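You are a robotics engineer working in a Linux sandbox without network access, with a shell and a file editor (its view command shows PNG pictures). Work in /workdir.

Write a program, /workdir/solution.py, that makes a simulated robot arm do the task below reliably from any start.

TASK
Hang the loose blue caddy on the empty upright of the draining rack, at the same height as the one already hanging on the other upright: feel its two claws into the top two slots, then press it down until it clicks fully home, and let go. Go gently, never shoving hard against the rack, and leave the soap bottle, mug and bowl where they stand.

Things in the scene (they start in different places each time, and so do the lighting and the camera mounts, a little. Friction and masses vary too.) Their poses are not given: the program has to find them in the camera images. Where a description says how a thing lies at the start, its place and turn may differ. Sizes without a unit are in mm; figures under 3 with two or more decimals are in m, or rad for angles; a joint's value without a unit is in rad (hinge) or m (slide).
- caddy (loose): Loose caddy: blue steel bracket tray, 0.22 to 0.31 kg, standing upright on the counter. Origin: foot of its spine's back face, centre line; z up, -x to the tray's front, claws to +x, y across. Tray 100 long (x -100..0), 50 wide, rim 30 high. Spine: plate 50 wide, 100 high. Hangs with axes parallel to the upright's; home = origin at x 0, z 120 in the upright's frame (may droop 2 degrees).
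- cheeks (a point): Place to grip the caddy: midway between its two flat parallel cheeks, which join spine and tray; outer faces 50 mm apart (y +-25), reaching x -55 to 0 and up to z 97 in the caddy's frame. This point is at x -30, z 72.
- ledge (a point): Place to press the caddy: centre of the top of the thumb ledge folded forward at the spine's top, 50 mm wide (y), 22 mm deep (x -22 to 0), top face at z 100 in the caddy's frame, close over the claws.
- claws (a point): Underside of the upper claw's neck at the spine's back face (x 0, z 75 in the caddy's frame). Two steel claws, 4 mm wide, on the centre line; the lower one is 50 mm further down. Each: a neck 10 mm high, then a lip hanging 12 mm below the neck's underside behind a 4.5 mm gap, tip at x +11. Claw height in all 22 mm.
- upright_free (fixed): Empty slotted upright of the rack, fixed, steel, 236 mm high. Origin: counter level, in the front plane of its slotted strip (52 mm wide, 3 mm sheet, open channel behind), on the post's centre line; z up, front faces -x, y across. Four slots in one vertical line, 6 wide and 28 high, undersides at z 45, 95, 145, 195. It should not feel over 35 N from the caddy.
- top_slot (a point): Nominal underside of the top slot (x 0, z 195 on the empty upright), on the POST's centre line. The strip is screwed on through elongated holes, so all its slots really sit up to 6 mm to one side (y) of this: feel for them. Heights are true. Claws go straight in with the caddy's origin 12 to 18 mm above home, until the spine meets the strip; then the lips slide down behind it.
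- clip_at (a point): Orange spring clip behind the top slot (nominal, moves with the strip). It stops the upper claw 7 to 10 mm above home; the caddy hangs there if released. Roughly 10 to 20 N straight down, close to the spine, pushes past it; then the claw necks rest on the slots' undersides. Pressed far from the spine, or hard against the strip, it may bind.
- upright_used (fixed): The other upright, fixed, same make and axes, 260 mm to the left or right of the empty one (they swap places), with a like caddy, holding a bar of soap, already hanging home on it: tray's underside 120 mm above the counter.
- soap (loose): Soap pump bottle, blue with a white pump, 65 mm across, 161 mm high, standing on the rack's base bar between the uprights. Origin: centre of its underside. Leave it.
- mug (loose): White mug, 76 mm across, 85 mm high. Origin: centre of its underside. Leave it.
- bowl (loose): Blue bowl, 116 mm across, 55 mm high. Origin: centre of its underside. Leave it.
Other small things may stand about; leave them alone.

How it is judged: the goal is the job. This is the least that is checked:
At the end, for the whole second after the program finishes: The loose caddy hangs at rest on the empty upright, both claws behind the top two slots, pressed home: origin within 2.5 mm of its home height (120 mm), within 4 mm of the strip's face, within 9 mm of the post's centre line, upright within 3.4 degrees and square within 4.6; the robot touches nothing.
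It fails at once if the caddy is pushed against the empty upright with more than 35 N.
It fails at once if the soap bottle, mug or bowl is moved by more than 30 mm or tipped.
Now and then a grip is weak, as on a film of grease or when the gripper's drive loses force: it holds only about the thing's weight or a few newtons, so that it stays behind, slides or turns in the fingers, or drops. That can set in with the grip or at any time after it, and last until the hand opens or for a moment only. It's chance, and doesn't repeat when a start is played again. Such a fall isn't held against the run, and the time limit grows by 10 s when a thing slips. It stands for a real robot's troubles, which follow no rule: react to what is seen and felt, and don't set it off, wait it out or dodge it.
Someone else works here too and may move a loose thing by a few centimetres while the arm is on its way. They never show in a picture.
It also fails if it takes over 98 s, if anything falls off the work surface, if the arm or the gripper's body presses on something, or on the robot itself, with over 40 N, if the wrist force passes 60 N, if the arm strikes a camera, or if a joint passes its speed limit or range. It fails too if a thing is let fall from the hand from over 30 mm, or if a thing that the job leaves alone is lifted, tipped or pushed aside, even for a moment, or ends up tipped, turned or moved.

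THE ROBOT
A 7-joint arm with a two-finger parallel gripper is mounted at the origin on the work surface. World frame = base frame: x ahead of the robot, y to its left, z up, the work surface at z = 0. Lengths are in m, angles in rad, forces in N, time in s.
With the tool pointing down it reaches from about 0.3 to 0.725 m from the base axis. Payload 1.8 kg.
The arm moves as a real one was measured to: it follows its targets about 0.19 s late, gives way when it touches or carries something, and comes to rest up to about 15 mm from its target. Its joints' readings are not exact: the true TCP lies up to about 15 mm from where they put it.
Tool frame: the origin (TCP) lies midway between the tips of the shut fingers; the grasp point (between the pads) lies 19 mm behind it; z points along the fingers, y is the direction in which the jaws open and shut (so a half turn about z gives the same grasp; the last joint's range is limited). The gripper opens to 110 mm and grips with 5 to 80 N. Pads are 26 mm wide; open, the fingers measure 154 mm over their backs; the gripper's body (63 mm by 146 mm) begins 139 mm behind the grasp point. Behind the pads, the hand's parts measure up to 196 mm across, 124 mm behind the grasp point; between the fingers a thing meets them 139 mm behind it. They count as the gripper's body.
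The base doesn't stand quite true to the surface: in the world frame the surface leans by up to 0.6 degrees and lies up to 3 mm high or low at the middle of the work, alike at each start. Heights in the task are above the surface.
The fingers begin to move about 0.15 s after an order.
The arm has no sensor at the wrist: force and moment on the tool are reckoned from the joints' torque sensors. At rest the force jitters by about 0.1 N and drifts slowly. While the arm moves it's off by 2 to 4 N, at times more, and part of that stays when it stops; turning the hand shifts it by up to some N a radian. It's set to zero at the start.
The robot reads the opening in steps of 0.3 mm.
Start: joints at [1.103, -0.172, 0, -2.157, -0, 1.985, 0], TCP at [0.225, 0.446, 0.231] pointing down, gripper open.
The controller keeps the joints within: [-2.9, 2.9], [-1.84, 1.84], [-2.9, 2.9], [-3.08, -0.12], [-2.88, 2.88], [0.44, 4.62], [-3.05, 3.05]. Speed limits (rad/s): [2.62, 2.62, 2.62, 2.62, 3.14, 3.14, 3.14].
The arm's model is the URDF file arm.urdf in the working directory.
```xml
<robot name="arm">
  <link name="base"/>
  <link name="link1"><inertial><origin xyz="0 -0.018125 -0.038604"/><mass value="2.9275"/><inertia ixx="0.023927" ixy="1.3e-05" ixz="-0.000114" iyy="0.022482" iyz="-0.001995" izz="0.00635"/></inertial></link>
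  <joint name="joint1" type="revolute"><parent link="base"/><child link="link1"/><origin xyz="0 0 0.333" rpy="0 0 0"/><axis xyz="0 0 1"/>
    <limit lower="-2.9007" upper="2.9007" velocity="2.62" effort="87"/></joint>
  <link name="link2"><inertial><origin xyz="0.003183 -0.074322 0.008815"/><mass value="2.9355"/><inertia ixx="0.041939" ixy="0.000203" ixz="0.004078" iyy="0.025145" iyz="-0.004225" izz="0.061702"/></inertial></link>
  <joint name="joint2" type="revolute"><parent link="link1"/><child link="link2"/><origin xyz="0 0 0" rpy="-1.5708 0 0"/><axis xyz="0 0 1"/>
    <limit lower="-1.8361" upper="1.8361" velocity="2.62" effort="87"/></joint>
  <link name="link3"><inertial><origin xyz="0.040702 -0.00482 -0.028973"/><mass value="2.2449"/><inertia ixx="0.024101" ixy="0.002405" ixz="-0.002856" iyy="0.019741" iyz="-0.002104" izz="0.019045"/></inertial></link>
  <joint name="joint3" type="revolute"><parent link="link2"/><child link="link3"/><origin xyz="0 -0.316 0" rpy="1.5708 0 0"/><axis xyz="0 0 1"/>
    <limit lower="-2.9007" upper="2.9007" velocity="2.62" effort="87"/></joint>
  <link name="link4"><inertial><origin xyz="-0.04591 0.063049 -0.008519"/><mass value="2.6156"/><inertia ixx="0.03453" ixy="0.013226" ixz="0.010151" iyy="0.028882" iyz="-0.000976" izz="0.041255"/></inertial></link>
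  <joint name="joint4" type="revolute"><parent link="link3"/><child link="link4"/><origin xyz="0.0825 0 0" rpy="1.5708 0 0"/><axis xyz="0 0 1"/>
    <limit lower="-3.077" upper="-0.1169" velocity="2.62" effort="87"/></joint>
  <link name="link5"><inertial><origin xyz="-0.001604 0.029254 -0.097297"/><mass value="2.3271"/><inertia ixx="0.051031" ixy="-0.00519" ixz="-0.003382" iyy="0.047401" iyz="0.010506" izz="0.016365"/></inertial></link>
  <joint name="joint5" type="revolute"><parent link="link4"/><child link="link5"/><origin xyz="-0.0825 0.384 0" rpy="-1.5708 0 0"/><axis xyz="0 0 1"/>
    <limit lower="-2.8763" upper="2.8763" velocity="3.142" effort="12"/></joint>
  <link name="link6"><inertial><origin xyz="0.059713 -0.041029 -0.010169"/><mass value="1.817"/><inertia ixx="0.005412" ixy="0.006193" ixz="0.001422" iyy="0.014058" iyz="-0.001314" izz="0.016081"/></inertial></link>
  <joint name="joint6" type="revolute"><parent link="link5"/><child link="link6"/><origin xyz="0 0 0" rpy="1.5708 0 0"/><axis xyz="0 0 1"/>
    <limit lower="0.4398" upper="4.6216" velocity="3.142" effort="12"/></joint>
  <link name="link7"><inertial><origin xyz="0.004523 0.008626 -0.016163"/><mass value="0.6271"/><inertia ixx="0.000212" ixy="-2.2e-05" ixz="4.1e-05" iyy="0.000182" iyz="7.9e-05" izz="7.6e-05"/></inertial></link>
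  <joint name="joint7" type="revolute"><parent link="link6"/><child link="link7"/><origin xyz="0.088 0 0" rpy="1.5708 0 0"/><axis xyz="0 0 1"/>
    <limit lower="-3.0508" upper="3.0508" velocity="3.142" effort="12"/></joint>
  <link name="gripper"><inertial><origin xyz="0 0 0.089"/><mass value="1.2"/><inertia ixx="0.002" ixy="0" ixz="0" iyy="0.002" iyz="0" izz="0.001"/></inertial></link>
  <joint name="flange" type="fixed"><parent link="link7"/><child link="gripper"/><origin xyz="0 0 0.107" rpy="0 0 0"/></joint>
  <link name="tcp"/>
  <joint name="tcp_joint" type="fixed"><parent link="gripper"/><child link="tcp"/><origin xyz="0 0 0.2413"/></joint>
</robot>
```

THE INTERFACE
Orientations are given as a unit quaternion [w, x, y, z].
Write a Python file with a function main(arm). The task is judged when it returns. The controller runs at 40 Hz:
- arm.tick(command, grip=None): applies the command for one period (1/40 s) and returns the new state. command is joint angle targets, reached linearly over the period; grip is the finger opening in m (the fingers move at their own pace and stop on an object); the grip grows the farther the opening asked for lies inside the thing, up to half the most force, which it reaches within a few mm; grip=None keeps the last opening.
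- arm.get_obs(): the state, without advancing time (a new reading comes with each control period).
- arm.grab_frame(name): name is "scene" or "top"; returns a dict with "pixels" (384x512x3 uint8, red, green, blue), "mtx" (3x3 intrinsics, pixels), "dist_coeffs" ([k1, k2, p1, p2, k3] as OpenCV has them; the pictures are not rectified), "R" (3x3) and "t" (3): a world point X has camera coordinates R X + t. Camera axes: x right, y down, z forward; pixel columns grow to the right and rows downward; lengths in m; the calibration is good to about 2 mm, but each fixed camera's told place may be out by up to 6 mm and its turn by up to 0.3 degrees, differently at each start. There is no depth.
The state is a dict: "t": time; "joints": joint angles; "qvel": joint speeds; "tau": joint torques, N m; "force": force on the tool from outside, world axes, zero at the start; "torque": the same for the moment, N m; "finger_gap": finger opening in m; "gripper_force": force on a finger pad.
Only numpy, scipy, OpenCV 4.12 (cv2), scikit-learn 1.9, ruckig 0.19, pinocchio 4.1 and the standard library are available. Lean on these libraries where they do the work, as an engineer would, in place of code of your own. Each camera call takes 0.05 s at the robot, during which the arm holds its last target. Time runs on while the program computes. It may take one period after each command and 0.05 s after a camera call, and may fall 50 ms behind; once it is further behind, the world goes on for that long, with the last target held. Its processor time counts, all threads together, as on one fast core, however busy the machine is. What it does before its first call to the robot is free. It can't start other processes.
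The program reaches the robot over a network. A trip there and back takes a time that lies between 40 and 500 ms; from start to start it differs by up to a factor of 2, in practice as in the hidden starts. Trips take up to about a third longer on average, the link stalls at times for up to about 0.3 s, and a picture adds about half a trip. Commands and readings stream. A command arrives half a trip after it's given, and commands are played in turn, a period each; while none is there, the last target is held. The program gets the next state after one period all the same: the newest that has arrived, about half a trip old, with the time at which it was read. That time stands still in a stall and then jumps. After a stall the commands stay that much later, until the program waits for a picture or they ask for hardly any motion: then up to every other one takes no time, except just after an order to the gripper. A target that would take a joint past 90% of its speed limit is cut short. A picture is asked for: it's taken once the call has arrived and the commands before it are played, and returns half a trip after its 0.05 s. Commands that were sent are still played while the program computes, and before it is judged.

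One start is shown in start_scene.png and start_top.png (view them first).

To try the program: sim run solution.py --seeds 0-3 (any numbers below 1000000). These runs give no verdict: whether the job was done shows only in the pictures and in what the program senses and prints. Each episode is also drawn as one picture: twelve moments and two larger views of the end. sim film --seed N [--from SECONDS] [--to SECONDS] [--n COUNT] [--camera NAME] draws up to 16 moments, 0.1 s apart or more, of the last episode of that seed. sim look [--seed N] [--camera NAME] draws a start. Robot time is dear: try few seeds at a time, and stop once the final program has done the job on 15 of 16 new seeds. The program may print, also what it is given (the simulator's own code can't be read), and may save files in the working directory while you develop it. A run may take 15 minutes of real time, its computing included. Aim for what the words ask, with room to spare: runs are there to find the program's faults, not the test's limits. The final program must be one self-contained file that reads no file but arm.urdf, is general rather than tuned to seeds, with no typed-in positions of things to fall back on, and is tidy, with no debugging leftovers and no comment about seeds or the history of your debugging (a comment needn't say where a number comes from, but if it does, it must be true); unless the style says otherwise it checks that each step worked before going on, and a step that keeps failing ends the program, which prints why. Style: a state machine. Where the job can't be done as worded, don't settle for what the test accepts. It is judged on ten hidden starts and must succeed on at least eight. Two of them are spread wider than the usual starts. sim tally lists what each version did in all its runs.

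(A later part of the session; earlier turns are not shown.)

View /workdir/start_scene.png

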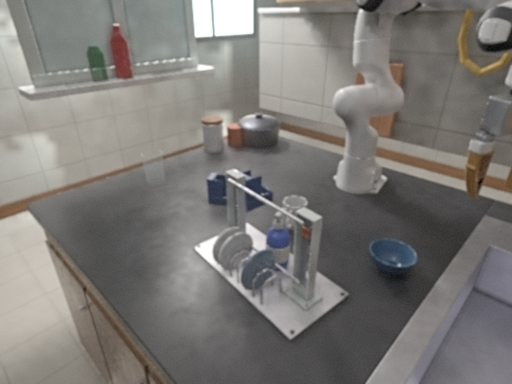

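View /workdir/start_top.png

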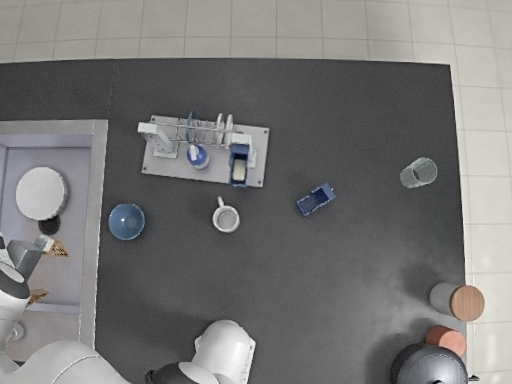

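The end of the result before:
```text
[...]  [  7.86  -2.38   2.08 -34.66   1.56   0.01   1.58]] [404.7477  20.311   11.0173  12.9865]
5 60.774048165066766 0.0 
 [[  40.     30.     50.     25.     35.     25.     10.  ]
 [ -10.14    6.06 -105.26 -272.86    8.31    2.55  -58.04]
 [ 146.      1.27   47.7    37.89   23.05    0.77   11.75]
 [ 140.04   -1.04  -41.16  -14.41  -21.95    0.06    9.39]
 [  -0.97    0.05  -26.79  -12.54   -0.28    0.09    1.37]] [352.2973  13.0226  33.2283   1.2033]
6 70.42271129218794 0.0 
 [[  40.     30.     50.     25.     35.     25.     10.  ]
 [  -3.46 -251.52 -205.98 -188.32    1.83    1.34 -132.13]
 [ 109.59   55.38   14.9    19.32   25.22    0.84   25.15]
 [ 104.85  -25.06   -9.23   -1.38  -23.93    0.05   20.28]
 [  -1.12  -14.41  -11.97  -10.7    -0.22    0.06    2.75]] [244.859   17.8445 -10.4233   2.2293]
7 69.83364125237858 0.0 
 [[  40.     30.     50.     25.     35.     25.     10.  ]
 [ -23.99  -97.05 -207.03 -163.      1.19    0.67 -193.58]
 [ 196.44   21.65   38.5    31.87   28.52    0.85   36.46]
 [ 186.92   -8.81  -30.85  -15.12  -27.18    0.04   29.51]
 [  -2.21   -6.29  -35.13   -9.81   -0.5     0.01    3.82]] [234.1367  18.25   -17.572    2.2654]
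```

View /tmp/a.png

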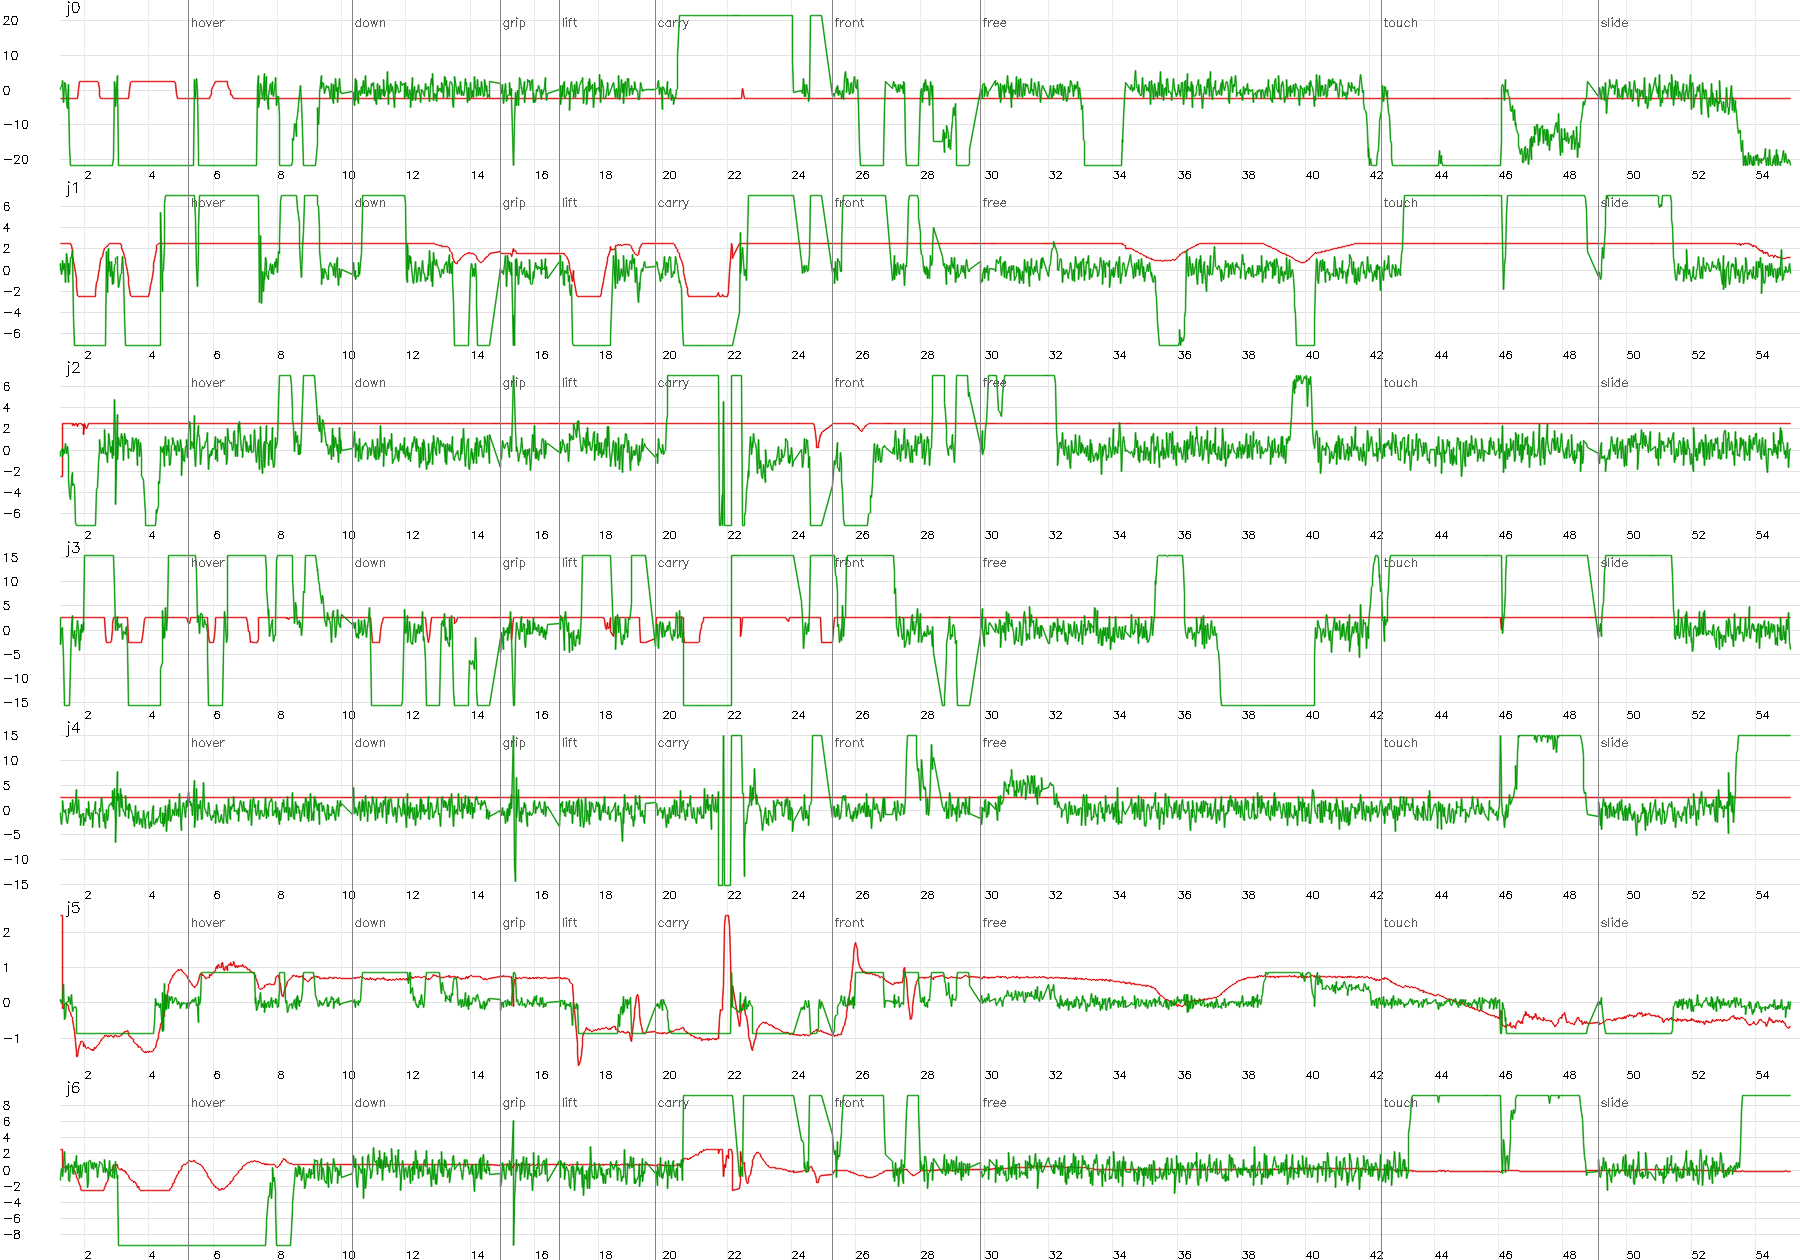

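```bash
cd /workdir; sed -i '/^for dl in/,$d;/print(/d' dev/id.py; cat >> dev/id.py <<'E'
good&=t>1.6
for name,Jx in (('flange',J),('tcp',Jt)):
 for dl in (3,4,5,6,7):
    e=np.roll(cmd,dl,0)-q
    cols=[]
    for v in (e,-qd):
        for j in range(7): c=np.zeros_like(e);c[:,j]=v[:,j];cols.append(c)
        for s in (slice(0,3),slice(3,6)): cols.append(np.einsum('nij,ni->nj',Jx[:,s],np.einsum('nij,nj->ni',Jx[:,s],v)))
    for j in range(7): c=np.zeros_like(e);c[:,j]=1;cols.append(c)
    We=W.copy();We[:,:3]-=Fe;We[:,3:]-=np.cross([0,0,-.24],Fe)
    y=tau-g+np.einsum('nij,ni->nj',J,We)
    X=np.stack(cols,-1);m=good&(t<45.9);r=least_squares(lambda p:(X[m]@p-y[m]).ravel(),np.zeros(25),jac=lambda p:X[m].reshape(-1,25),loss='soft_l1',f_scale=.1)
    print(name,dl,round(r.cost),r.x.round(2))
    if name=='flange' and dl==5: plot(t,[('j%d'%j,np.c_[y[:,j].clip(-3,3),(X@r.x)[:,j].clip(-3,3),np.clip(qd[:,j]/.004,-1,1)*.5]) for j in range(7)],'/tmp/a.png',tag,H=180)
E
python dev/id.py
```

View /tmp/a.png

```text
flange 3 95 [ 28.15  24.84  46.57  26.02  36.16  25.12  12.08 281.74  11.08   6.08   5.63   9.3    6.64   2.9    3.64   1.95  37.62   2.24  -0.41  -0.6   -0.17   0.4
   0.05   0.13   0.03]
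flange 4 74 [ 32.03  26.51  46.61  25.69  35.96  25.56  11.53 313.77  12.21   6.03   5.78   8.32   6.23   2.95   3.2    1.67  36.06   2.11  -0.35  -0.44  -0.16   0.26
   0.04   0.09   0.02]
flange 5 59 [ 36.12  28.46  46.11  25.25  36.08  26.13  11.27 340.98  12.6    5.79   5.86   6.81   5.71   2.91   2.71   1.49  32.33   1.8   -0.3   -0.3   -0.16   0.16
   0.03   0.06   0.02]
flange 6 54 [ 39.44  30.24  45.43  24.46  36.38  26.68  11.23 362.07  12.48   5.21   5.87   4.97   5.06   2.79   2.15   1.34  26.61   1.42  -0.25  -0.21  -0.15   0.09
   0.03   0.04   0.02]
flange 7 60 [ 40.27  31.52  45.49  23.42  36.58  26.9   11.1  374.94  12.45   4.34   5.65   3.09   4.36   2.41   1.5    1.1   19.12   1.08  -0.24  -0.16  -0.15   0.06
   0.02   0.04   0.02]
tcp 3 135 [ 31.53  46.52  50.54  21.81  30.31  27.85  21.75 194.36  -4.54   6.99   8.1    4.17   6.36   4.41   5.3    4.39  26.24  -0.88  -0.72  -0.9   -0.54   0.57
   0.15   0.1    0.08]
tcp 4 127 [ 34.19  50.31  50.86  20.64  30.    29.3   23.01 215.04  -6.55   6.69   8.05   3.75   6.21   4.5    5.04   4.16  25.22  -1.13  -0.72  -0.81  -0.58   0.49
   0.16   0.08   0.09]
tcp 5 123 [ 35.84  54.43  50.92  19.42  29.87  30.61  24.33 232.6   -8.64   6.08   7.97   3.07   6.04   4.51   4.63   3.84  22.62  -1.28  -0.74  -0.74  -0.61   0.43
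   0.18   0.06   0.1 ]
tcp 6 121 [ 37.52  59.08  50.61  18.62  30.1   31.47  25.51 242.12 -10.45   5.34   7.82   2.07   5.79   4.38   4.03   3.44  18.22  -1.3   -0.74  -0.71  -0.63   0.42
   0.19   0.06   0.1 ]
tcp 7 123 [ 38.13  62.88  49.92  18.11  30.52  31.94  26.46 246.96 -11.93   4.42   7.41   0.87   5.42   4.1    3.31   2.91  12.79  -1.18  -0.74  -0.7   -0.63   0.43
   0.19   0.08   0.11]
```

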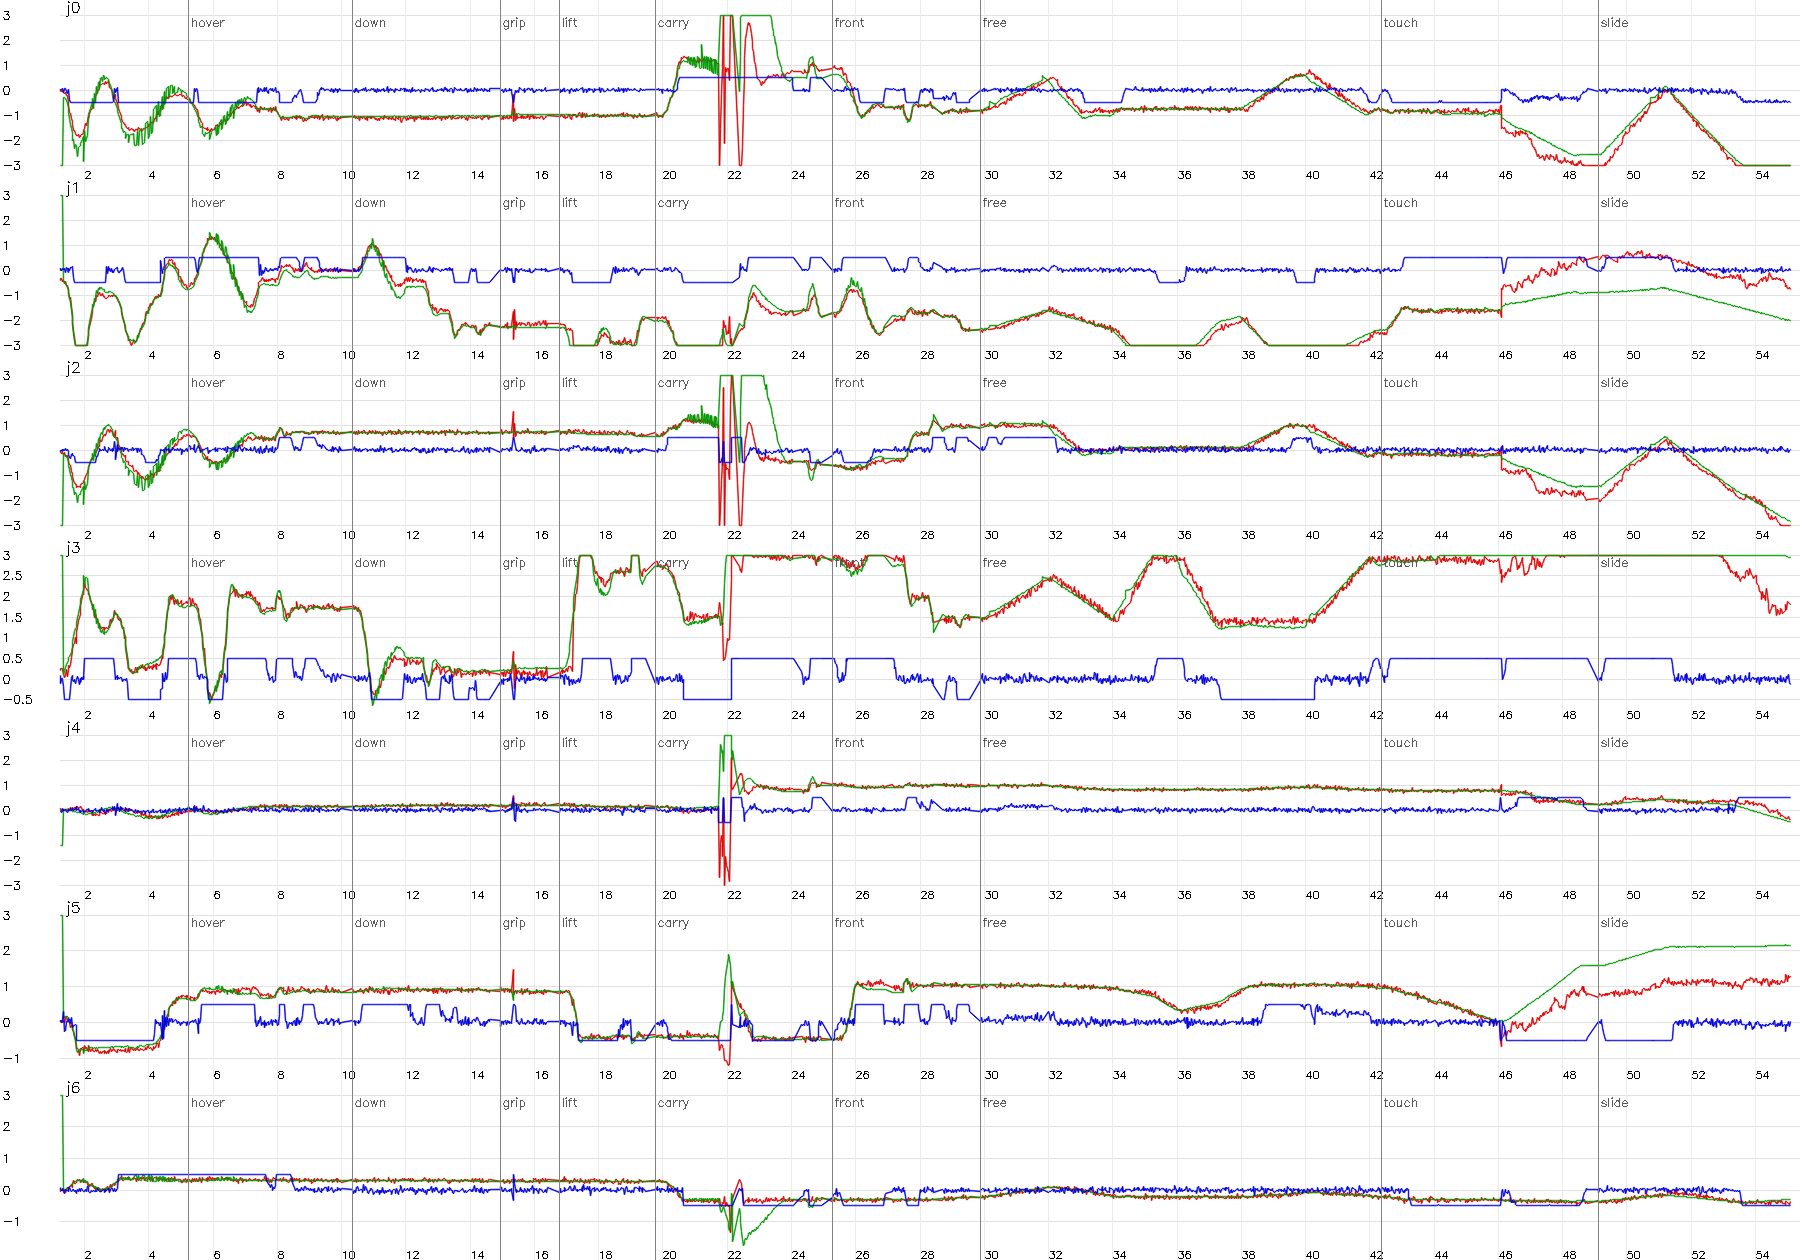

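```bash
cd /workdir; cat > dev/e2.txt <<'E'
KQ=np.array([40,30,50,25,35,25,10.]);KX=np.repeat([400,15.],3);DQ=np.array([4,6,5,5,3,2,1.]);DX=np.repeat([37,2.],3);FC=np.array([.9,1.1,.8,.8,.9,.75,.32]);FL=M.getFrameId('gripper')
class B(A):
    amp=0;ki=0;n=0;tb=np.zeros(7);wave=[1,1,0,-1,-1,0];ff=0
    def tick(s):
        q=ik(s.p,down(s.a),s.q);v=(q-s.q)*40;s.q=q;s.n+=1
        J=pin.computeFrameJacobian(M,D,q,FL,pin.LOCAL_WORLD_ALIGNED);K=np.diag(KQ)+J.T@(KX[:,None]*J);Dm=np.diag(DQ)+J.T@(DX[:,None]*J)
        if len(s.log)>5: s.tb=s.tb+s.ki/40*K@(s.log[-5]['des']-s.s['joints'])
        tau=s.tb+Dm@v+s.amp*FC*np.array([1,1,1,-1,1,1,1])*s.wave[s.n%len(s.wave)]+s.ff*FC*np.tanh(v/.003)
        c=q+np.linalg.solve(K,tau);s.s=s.arm.tick(c,s.g);s.log.append(dict(s.s,cmd=c,des=q.copy(),tag=s.tag,tb=s.tb))
def main(arm):
    a=B(arm);a.ff=1;a.move(np.array([.4,.35,.33]),.6,1.2);a.move(np.array([.56,.1,.33]),0,1.5);a.ff=0;a.amp=1.3;a.ki=1.5;a.tag='settle';a.wait(2.5)
    for amp,ki,ff,w in ((1.1,0,0,0),(1.5,0,0,0),(2,0,0,0),(1.5,0,0,1),(0,0,1,0),(1.5,1.5,0,0)):
        a.amp,a.ki,a.ff=amp,ki,ff;a.tag=str((amp,ki,ff,w));a.wave=[[1,1,0,-1,-1,0],[1,1,1,1,0,-1,-1,-1,-1,0]][w]
        for d in ([0,1,0],[0,-1,1],[1,0,-1],[-1,0,0]):
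            for i in range(40): a.p=a.p+np.array(d)*.006/40;a.tick()
        a.wait(.7)
    pickle.dump(a.log,open('data/e2.pkl','wb'))
E
python dev/mk.py e2.txt; sim run dev/exp.py --seeds 1; cat > dev/a2.py <<'E'
from exp import *
from plot import *
L=pickle.load(open('data/e2.pkl','rb'))[100:];G=lambda k:np.array([l[k] for l in L]);t=G('t');tag=G('tag')
P=lambda k:(np.array([fk(q)[0] for q in G(k)])-[.56,.1,.33])*1e3
p,pd=P('joints'),P('des');p=p.clip(-10,10);pd=pd.clip(-10,10)
plot(t,[('x',np.c_[p[:,0],pd[:,0]]),('y',np.c_[p[:,1],pd[:,1]]),('z',np.c_[p[:,2],pd[:,2]]),('F',G('force')),('tb',G('tb')),('rot',[np.degrees(pin.log3(fk(a)[1]@fk(b)[1].T)).clip(-1,1) for a,b in zip(G('joints'),G('des'))]),('qd',G('qvel').clip(-.1,.1))],'/tmp/b.png',tag,H=200)
E
python dev/a2.py
```

View /tmp/b.png

```text
seed 1: ran (34.75 s)
  peaks (forces smoothed over 0.04 s; joint_speed as a share of its limit): {'wrist_N': 2.0, 'joint_speed': 0.28}
seed 1 drawn, picture: /workdir/pics/film_14_1.png
1 run
```

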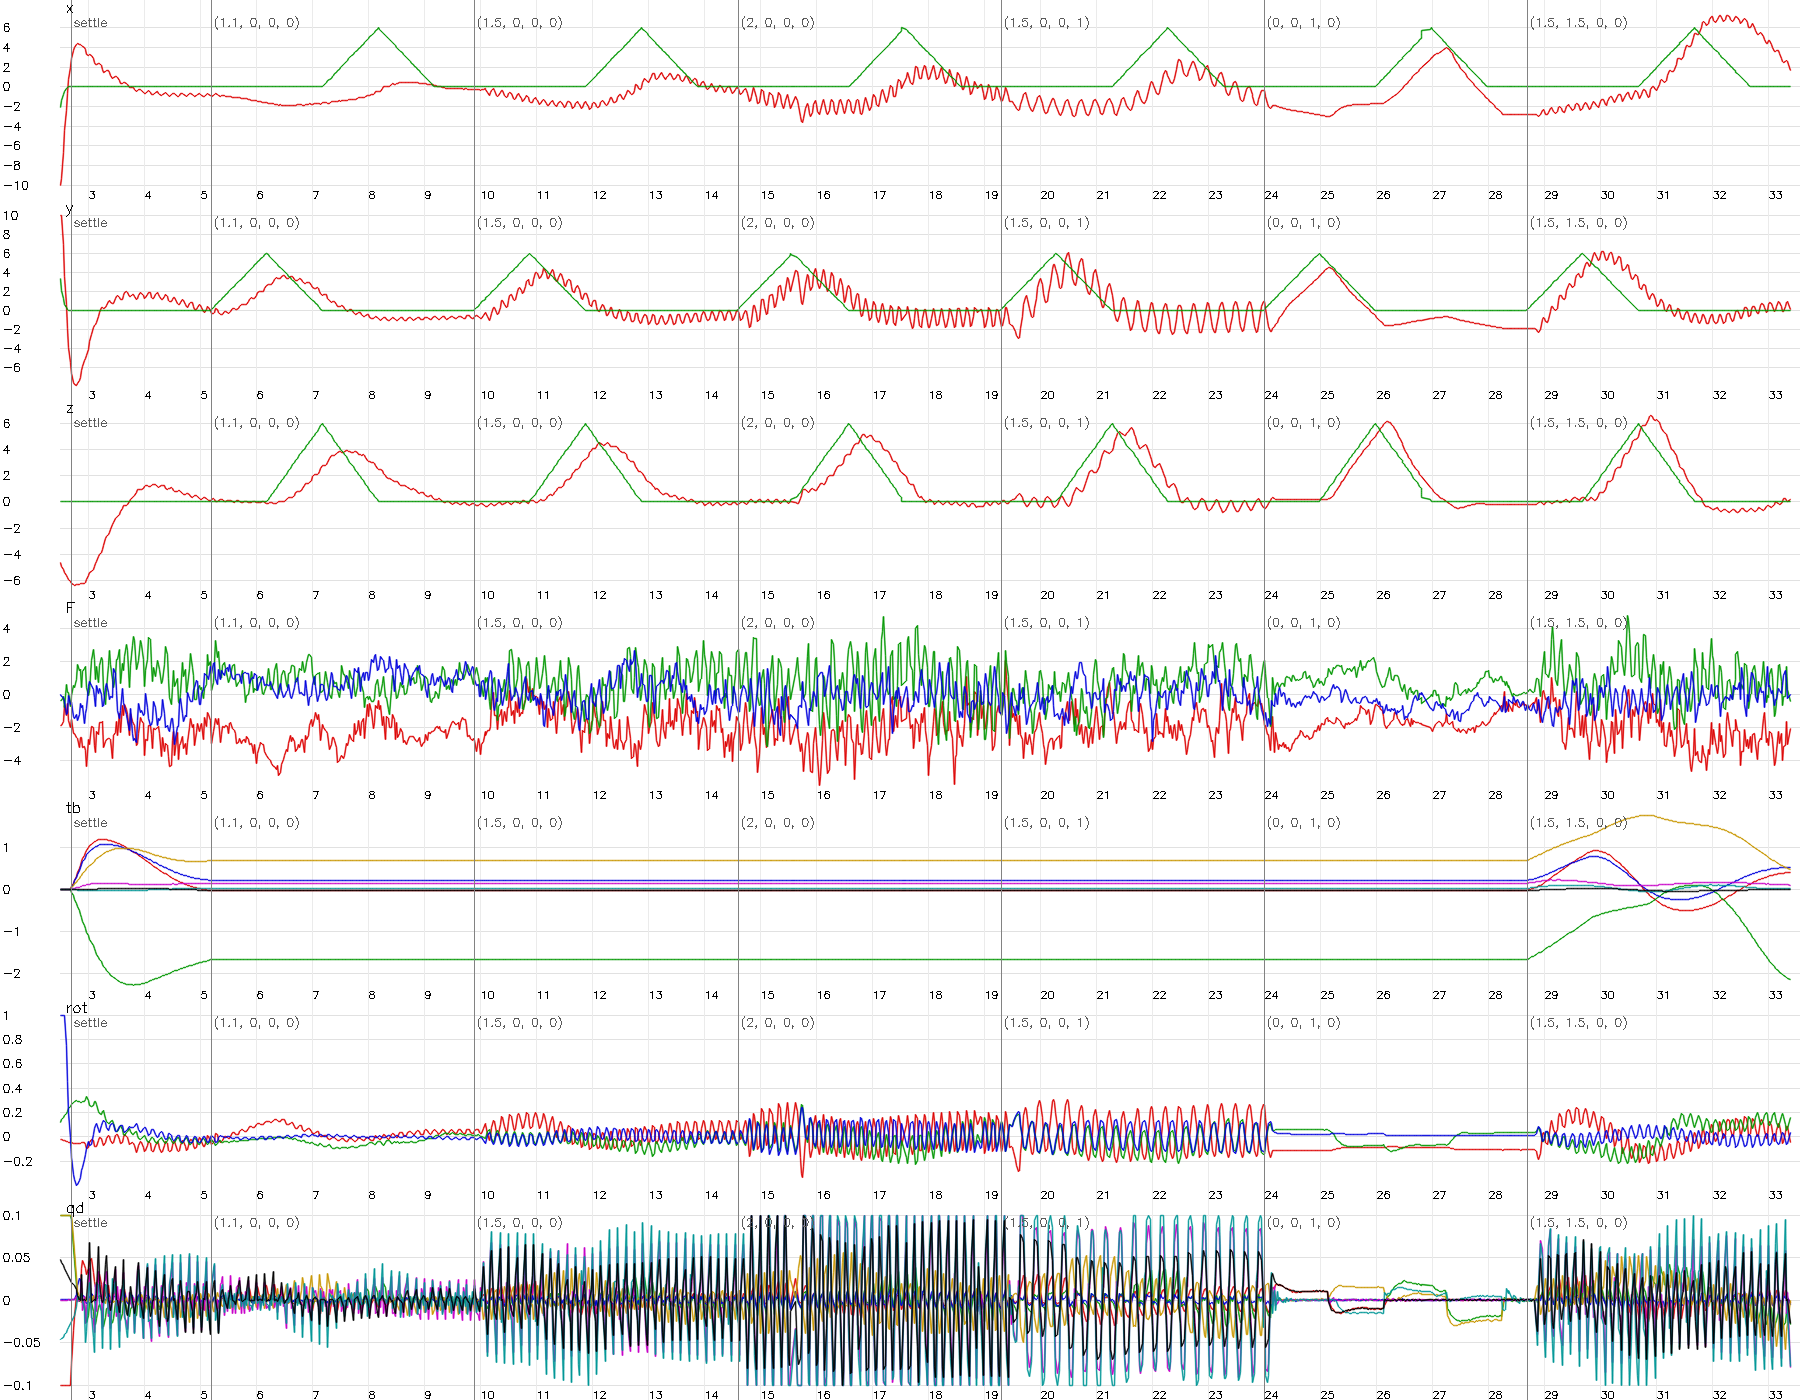

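```bash
cd /workdir; cat > dev/ba.py <<'E'
import sys;sys.path.insert(0,'dev')
from v3 import *
from scipy.spatial.transform import Rotation as Rot
import copy
def model(sh):
    a=[rect(-sh[0],sh[0],-sh[1],sh[1],sh[2],.008)]+[rect(sh[3],sh[4],y-sh[5],y+sh[5],sh[6],.004) for y in(.13,-.13)]
    return a
sh0=np.array([.1,.2,.005,-.0255,.0027,.026,.236])
base=model(sh0);P0=np.vstack([a[0] for a in base]);N=np.vstack([a[1] for a in base]);part=np.concatenate([np.full(len(a[0]),k) for k,a in enumerate(base)]);I=np.concatenate([a[2] for a in base])
def pts(sh):
    d=sh-sh0;P=P0.copy();pl=part==0
    P[pl]+=N[pl]*[d[0],d[1],0]+[0,0,d[2]]
    P[~pl]+=N[~pl]*[0,d[5],0]+[0,0,d[6]];P[~pl&(I==3),0]+=d[3];P[~pl&(I==1),0]+=d[4];return P
def pose(p): return Rot.from_rotvec([p[4],p[5],0]).as_matrix()@rz(p[2]),np.array([p[0],p[1],p[3]])
def corr(c,x):
    c=copy.copy(c);c.pos=c.pos+x[:3];c.R=c.R@Rot.from_rotvec(x[3:]).as_matrix().T;c.t=-c.R@c.pos;return c
SG=np.r_[1,1,1,.004,.006,.006,[.003]*3,[.002]*3,[.003]*3,[.002]*3]
def res(x,sh,cs,ms,x0):
    R,o=pose(x);W=pts(sh)@R.T+o
    r=[((corr(c,x[6+6*k:12+6*k]).proj(W)-u)*n).sum(1)*(w>10)/.3 for k,(c,(u,n,w)) in enumerate(zip(cs,ms))]
    r=np.concatenate(r);r=np.sign(r)*np.sqrt(np.log1p(r*r))*.6
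    return np.r_[r,(x-x0)/SG]
ps=np.load('/tmp/ps.npy');C=[load(i) for i in range(12)];X0=[np.r_[p,np.zeros(15)] for p in ps];X=[x.copy() for x in X0];sh=sh0.copy()
for it,rg in enumerate((5,3,2,1.5,1.5)):
    MS=[]
    for i in range(12):
        R,o=pose(X[i]);ms=[edges(corr(c,X[i][6+6*k:12+6*k]),pts(sh)@R.T+o,N@R.T,rg) for k,c in enumerate(C[i])];MS.append(ms)
        X[i]=least_squares(res,X[i],args=(sh,C[i],ms,X0[i]),x_scale=.003,max_nfev=15).x
    if it>=2:
        def f(z): return np.concatenate([res(z[7+18*i:25+18*i],z[:7],C[i],MS[i],X0[i]) for i in range(12)])
        z=least_squares(f,np.r_[sh,np.concatenate(X)],x_scale=.003,max_nfev=8).x;sh=z[:7];X=list(z[7:].reshape(12,18));print(sh*1e3)
print(np.round((np.array(X)-X0)*1e3,1));print(np.round((np.array(X)-X0).mean(0)*1e3,1))
for k in (0,1):
  A=[]
  for i in range(12):
    R,o=pose(X[i]);u,n,w=MS[i][k];r=((u-corr(C[i][k],X[i][6+6*k:12+6*k]).proj(pts(sh)@R.T+o))*n).sum(1)
    A.append([np.median(r[(part==a)&(I==b)&(w>10)]) if ((part==a)&(I==b)&(w>10)).any() else np.nan for a in range(3) for b in range(4)])
  print(np.nanmedian(A,0).round(2),np.nanstd(A,0).round(2))
out=[]
for i in (0,1,5,6,8,11):
    c=corr(C[i][1],X[i][12:]);R,o=pose(X[i]);im,og=crop(c,o+[0,0,.09],100,3)
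    for u in c.proj(pts(sh)@R.T+o): cv2.circle(im,tuple(((u-og+.5)*3).astype(int)),1,(0,0,255),-1)
    out.append(im)
cv2.imwrite('/tmp/a.png',np.vstack([np.hstack(out[:3]),np.hstack(out[3:])]))
E
python dev/ba.py
```

View /tmp/a.png

```text
[100.0575 200.3877  11.974  -26.5994   2.6513  26.2984 239.3852]
[100.0334 200.409   12.0215 -26.5526   2.6498  26.2693 239.3366]
[100.0341 200.401   12.0666 -26.6131   2.6053  26.2698 239.355 ]
[[-0.8  2.2  4.1  2.5 10.5  5.2  1.5  0.4  0.5  0.5 -0.1  1.8 -1.5 -0.4 -1.9 -1.1 -1.5 -2. ]
 [ 3.9 -4.1  3.7 -4.1  8.1  1.7  3.2 -2.   1.6 -1.5 -0.8  0.4 -3.2  2.   0.7  0.  -0.2 -2.1]
 [-5.3  2.7  2.3  0.8  9.7  5.3 -0.8  0.9 -1.1  0.6  1.4  1.1  0.8 -0.9  0.7 -1.7 -1.5 -0.5]
 [-0.1  2.9  4.2 -0.1  4.4  6.4  0.5  1.3 -0.1  1.1 -1.   0.9 -0.5 -1.3  0.2 -1.3  0.2 -0.5]
 [ 4.   1.5  3.2  0.1  8.4  4.1  2.9 -0.7  5.   1.3 -1.4  1.7 -2.9  0.7 -5.1 -1.  -1.9 -2.8]
 [ 1.9 -0.7  4.6 -1.8  7.2  4.   1.3  0.3  4.5 -1.3 -0.8  1.6 -1.3 -0.3 -3.5  1.6 -1.5 -1.9]
 [ 2.9  1.2  3.6  1.7  9.   2.6  4.2 -0.1  1.2  0.5 -0.6  0.2 -4.2  0.1 -2.2 -1.  -1.5 -1.4]
 [-3.5  3.3  0.9  0.7  6.8  1.6 -0.4  0.7  1.9  2.1  1.2 -0.1  0.4 -0.7 -2.3 -2.1 -2.1  0.5]
 [ 2.   1.8 -1.1  1.1  5.2  3.   2.1  1.8  0.1  0.  -1.5 -0.6 -2.1 -1.8 -0.7  0.   0.4  0.7]
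 [-5.5 -0.8  2.6  0.1  8.2  5.2 -1.7 -0.4 -0.1 -0.4  1.2 -0.2  1.7  0.4 -0.  -0.6 -1.3  0.6]
 [ 4.   2.5  3.3 -1.2 10.7  4.5  1.9  1.4  2.8  0.8 -2.2  0.5 -1.9 -1.4 -2.2 -0.9  0.2 -0.4]
 [ 3.   0.2  1.7  0.3  4.9  5.4  3.1 -0.9  1.8  0.6 -0.8  0.  -3.1  0.9 -1.9 -0.9 -1.4 -1.3]]
[ 0.5  1.1  2.8 -0.   7.8  4.1  1.5  0.2  1.5  0.4 -0.4  0.6 -1.5 -0.2 -1.5 -0.7 -1.  -0.9]
[-0.    0.   -0.06 -0.04 -0.31 -0.13 -0.05 -0.23 -0.02 -0.3  -0.43 -0.17] [0.06 0.09 0.15 0.07 0.4  0.08 0.17 0.36 0.16 0.19 0.47 0.2 ]
[-0.01 -0.    0.02  0.04  0.24  0.19  0.01  0.07  0.31  0.24  0.42  0.29] [0.1  0.05 0.07 0.1  0.18 0.14 0.16 0.28 0.16 0.07 0.17 0.18]
```

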